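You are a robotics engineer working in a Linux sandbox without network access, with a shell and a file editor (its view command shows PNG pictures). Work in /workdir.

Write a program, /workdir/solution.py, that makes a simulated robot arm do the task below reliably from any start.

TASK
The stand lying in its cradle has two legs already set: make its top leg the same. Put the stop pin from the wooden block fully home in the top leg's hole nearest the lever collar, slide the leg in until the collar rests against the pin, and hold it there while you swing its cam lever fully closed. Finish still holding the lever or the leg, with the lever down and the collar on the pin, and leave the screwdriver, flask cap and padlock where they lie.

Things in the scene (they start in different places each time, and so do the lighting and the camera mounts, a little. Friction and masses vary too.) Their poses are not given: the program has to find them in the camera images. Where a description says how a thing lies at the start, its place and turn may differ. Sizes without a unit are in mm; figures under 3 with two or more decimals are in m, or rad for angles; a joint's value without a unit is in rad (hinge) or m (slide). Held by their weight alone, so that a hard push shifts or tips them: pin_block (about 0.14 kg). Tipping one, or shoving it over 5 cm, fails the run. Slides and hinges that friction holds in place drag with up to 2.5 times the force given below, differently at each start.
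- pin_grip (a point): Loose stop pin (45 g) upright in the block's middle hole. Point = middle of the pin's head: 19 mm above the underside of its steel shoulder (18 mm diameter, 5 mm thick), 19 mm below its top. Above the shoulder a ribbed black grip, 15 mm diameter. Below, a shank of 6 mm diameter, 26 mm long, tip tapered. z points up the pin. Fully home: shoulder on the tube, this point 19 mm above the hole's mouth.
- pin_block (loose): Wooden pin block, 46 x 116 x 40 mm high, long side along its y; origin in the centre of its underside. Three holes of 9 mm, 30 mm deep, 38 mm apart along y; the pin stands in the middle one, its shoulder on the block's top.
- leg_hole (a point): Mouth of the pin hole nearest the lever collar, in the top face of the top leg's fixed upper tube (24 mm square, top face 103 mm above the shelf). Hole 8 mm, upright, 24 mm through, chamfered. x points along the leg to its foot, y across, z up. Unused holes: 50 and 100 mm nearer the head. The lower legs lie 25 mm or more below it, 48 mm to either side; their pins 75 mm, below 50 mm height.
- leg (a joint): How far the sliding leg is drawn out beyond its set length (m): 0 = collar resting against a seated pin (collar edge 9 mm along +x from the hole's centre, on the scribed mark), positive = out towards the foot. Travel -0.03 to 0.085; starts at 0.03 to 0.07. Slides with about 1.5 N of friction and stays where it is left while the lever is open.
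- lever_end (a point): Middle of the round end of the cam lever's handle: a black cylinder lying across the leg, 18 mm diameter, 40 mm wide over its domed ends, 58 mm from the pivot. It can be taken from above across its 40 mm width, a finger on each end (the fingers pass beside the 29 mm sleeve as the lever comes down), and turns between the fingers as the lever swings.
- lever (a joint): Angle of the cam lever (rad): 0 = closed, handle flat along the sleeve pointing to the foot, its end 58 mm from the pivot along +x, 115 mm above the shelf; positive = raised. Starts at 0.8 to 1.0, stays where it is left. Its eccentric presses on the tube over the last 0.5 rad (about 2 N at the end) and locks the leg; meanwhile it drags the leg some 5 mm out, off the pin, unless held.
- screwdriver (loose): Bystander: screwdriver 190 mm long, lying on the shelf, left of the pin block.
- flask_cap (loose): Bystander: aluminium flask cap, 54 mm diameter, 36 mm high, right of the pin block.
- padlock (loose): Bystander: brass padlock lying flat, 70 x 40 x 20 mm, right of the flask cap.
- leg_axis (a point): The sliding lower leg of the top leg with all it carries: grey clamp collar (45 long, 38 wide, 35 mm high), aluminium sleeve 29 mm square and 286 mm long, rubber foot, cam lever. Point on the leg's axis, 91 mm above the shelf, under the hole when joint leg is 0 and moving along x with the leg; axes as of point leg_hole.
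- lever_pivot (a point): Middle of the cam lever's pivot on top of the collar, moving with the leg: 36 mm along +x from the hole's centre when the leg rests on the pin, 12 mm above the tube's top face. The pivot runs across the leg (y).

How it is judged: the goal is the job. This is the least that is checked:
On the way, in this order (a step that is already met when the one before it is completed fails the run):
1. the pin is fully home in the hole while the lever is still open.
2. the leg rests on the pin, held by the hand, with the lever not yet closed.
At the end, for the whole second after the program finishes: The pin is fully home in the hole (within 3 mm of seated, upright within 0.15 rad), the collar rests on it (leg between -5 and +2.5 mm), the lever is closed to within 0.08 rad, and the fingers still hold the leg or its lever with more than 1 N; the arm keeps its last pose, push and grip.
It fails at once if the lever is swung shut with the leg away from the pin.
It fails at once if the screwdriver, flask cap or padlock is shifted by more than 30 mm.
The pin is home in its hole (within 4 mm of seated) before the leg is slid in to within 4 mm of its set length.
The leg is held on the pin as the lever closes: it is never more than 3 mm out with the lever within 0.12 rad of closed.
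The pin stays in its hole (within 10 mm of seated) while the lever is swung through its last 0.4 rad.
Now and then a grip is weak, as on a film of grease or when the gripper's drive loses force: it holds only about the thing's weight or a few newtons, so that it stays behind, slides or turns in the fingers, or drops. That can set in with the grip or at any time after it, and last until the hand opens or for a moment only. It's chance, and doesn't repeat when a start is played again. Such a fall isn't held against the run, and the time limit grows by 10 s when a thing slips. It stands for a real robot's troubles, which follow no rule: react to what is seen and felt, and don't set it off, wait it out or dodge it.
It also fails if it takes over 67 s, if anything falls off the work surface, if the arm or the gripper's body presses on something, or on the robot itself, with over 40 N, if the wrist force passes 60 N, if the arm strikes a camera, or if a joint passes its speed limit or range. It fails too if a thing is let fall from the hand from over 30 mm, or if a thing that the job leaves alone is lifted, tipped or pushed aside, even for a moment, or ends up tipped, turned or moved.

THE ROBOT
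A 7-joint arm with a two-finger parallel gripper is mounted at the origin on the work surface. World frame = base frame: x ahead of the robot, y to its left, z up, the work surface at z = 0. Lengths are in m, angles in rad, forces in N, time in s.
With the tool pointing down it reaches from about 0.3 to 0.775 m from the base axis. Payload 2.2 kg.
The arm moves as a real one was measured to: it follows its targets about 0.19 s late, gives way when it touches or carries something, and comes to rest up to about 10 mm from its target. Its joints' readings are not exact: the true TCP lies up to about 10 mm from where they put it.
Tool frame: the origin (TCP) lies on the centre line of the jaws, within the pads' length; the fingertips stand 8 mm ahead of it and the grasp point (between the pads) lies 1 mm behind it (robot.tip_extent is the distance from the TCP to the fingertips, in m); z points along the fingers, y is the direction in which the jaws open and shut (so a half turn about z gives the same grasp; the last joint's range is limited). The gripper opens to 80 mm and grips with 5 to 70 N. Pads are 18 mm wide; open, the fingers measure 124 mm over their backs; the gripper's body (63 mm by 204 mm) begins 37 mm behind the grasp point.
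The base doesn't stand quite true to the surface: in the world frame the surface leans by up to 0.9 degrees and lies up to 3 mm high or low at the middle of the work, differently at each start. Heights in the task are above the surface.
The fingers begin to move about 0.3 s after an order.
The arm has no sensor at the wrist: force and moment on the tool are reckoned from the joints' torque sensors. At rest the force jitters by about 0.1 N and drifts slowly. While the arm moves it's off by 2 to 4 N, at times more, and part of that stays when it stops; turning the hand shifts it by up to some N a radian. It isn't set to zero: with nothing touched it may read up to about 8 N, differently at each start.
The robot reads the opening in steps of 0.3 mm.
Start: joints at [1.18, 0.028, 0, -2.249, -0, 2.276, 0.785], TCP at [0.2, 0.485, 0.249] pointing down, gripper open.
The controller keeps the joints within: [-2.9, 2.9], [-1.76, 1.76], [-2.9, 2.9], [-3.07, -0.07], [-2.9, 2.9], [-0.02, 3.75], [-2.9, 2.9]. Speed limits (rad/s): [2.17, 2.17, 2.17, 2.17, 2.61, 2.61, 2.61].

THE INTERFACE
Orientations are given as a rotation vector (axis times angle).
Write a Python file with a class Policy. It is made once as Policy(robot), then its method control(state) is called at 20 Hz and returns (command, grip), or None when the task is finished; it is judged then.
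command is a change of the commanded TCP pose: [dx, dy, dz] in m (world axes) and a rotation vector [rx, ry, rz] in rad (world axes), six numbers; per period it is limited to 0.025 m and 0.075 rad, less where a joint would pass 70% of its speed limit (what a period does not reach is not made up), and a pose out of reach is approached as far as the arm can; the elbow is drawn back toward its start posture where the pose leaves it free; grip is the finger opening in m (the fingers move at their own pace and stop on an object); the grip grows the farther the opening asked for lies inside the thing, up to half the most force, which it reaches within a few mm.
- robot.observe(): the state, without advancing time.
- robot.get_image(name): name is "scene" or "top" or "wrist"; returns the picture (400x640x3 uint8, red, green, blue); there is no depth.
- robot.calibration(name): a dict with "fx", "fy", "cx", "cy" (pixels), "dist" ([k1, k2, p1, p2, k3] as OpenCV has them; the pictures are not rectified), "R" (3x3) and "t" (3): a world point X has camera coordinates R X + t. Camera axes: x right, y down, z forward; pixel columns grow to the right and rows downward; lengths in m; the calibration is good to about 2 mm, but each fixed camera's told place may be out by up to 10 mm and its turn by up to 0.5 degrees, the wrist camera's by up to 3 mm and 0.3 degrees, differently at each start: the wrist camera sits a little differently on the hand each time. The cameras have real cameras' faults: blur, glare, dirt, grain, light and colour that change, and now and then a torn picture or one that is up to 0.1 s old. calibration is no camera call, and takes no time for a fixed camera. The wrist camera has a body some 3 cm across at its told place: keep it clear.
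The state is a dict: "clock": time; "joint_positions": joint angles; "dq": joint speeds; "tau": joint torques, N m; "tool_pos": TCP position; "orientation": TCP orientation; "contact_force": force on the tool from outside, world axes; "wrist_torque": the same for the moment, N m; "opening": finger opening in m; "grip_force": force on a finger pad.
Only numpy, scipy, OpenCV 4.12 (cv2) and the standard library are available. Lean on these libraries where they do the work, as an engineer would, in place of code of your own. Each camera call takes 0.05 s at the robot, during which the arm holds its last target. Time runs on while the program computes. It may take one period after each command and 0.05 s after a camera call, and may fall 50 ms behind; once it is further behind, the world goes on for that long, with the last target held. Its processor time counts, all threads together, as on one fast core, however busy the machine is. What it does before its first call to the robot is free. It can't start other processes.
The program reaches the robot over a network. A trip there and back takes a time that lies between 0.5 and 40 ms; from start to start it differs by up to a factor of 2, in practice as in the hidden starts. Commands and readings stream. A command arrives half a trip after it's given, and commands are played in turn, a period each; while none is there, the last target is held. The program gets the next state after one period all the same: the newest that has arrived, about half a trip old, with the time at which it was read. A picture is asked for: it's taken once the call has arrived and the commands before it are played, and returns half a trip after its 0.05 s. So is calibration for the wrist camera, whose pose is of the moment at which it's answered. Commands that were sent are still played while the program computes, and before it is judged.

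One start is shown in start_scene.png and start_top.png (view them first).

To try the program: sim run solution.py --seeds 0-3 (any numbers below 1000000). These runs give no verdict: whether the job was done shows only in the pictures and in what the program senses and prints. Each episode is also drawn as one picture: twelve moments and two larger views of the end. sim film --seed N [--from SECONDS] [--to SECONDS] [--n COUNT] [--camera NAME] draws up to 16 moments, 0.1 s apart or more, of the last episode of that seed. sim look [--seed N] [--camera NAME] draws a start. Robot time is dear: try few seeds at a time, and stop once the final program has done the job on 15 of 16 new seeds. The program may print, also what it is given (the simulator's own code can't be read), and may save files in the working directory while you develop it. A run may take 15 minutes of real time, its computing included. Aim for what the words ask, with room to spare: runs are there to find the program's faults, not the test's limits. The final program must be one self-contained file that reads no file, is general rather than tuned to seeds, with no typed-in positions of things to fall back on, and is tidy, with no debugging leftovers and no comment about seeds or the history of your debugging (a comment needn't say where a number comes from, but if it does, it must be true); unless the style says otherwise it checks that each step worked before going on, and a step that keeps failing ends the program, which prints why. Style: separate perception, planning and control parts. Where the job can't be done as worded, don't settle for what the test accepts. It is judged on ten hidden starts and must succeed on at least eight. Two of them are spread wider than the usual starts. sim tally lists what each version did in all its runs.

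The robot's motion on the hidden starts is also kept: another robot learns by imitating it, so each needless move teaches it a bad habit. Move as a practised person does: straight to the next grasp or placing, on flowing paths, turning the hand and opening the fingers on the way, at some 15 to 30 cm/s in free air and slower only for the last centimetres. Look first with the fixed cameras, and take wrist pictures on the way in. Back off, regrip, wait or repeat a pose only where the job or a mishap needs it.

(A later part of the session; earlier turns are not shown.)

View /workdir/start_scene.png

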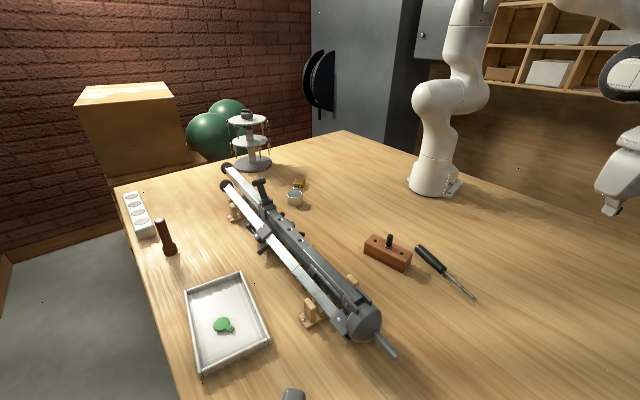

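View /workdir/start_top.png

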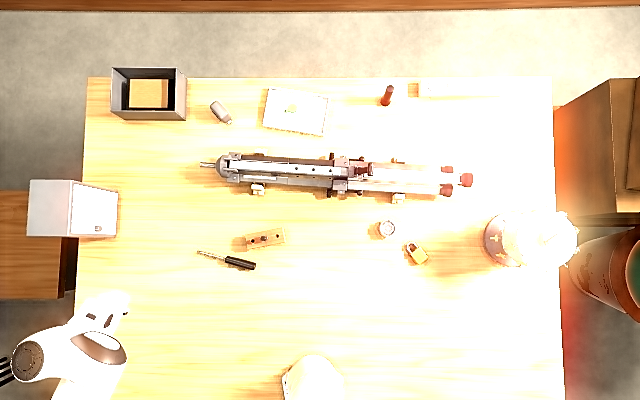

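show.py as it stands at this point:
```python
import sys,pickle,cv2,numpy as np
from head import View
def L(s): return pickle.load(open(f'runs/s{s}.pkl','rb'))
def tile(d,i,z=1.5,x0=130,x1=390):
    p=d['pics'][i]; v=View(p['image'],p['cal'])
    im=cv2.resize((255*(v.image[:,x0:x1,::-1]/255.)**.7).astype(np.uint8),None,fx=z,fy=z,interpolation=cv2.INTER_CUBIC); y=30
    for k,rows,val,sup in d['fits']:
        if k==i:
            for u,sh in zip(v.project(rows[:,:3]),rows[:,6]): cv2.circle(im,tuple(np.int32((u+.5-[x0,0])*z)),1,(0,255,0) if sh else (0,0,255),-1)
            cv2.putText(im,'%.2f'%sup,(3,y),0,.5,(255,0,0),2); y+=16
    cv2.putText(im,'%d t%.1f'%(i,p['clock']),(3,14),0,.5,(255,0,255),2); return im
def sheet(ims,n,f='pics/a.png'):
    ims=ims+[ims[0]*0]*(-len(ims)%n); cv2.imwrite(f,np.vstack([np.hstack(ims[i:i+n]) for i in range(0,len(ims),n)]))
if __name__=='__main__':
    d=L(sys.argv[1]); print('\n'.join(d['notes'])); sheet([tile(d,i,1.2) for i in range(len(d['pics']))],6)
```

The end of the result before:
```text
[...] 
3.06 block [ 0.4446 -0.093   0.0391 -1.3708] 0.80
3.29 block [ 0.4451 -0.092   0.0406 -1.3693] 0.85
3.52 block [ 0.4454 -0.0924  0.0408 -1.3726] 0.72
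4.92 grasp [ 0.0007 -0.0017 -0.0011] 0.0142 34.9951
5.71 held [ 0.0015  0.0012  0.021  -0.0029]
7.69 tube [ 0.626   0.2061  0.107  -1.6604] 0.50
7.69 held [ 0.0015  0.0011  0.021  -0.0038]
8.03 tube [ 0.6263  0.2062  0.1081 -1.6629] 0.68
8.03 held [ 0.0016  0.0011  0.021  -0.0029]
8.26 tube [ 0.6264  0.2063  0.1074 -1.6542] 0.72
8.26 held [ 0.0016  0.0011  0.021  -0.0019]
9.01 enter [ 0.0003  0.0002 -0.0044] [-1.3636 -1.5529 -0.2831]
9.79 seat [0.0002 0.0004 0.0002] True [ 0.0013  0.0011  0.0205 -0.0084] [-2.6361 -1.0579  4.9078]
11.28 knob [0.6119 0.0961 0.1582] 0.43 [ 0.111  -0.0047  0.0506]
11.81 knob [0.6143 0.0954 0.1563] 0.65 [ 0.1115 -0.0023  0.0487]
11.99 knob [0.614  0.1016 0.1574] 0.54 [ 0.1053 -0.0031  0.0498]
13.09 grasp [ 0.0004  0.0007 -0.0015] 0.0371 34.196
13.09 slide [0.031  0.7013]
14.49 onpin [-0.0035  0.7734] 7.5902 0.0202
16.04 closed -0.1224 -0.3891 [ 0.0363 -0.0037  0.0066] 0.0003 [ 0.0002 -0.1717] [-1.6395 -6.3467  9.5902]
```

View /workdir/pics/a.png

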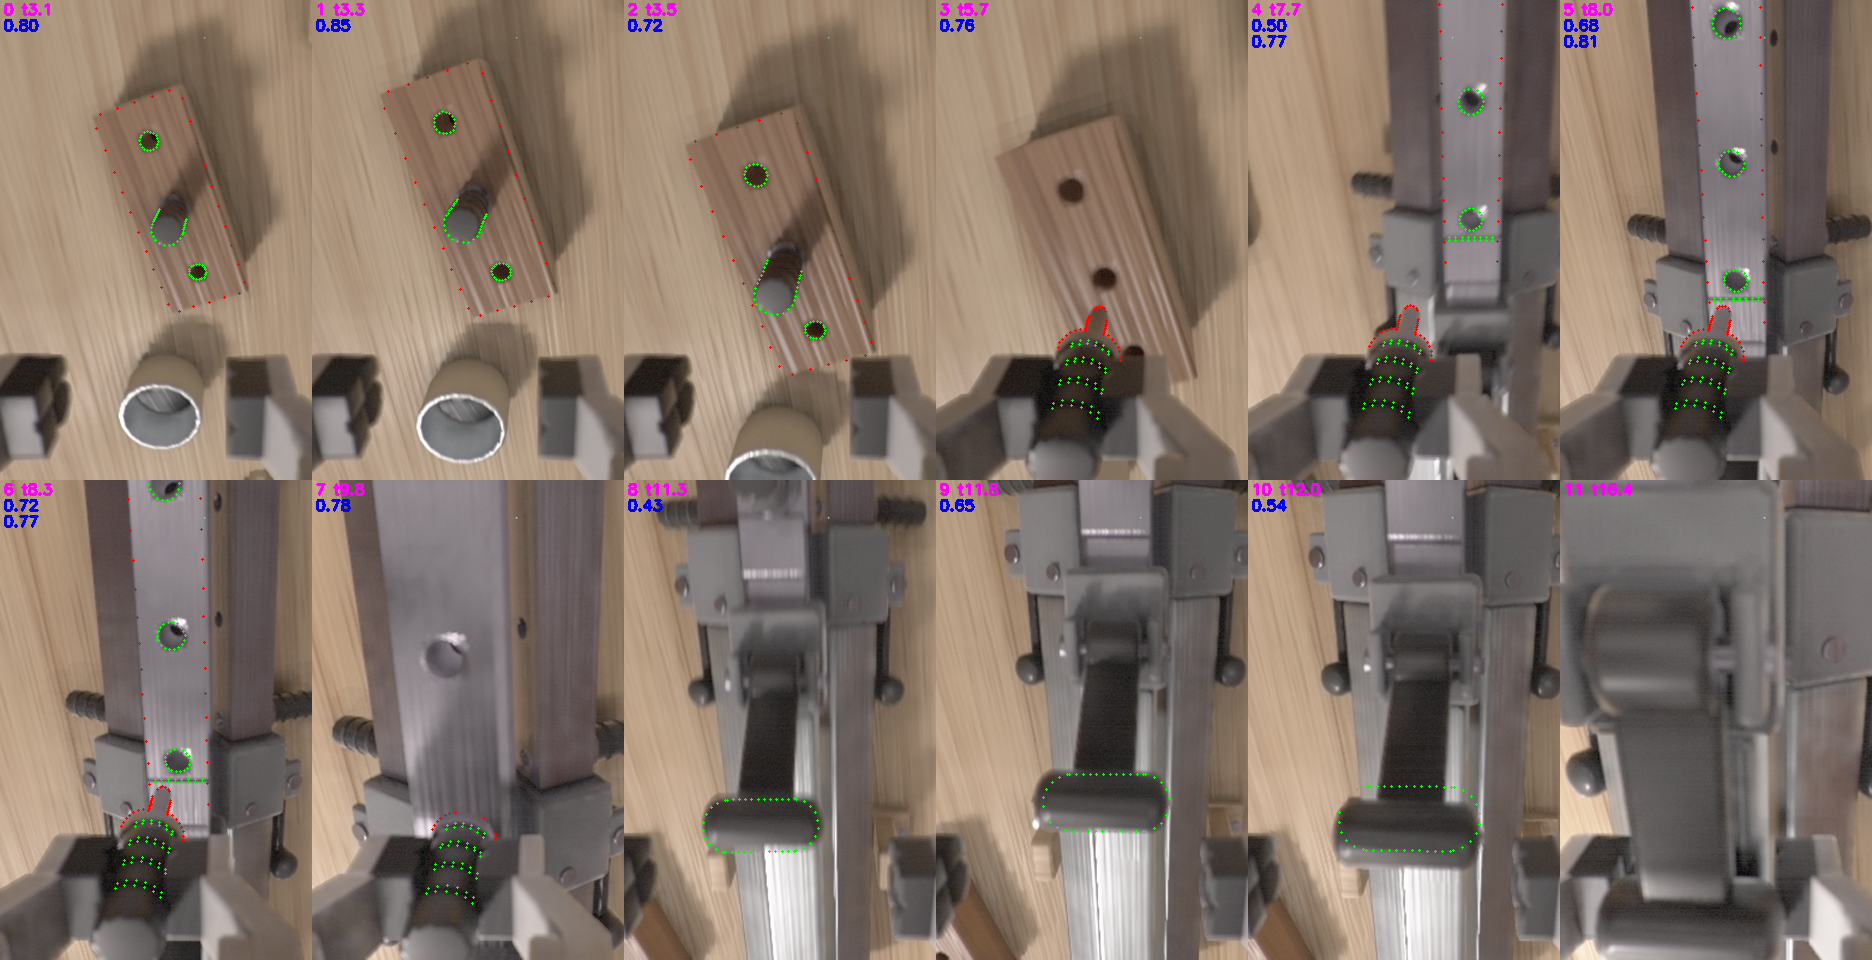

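```bash
cd /workdir; python3 - <<'E'
from show import *
ims=[]
for s,ii in ((0,(11,12,13)),(1,(11,12,13)),(2,(8,9,10)),(3,(8,9,10)),(4,(8,9,10)),(5,(8,9,10))):
    d=L(s); ims+=[tile(d,i,1.7,180,365) for i in ii]
sheet(ims,6)
E
```

View /workdir/pics/a.png

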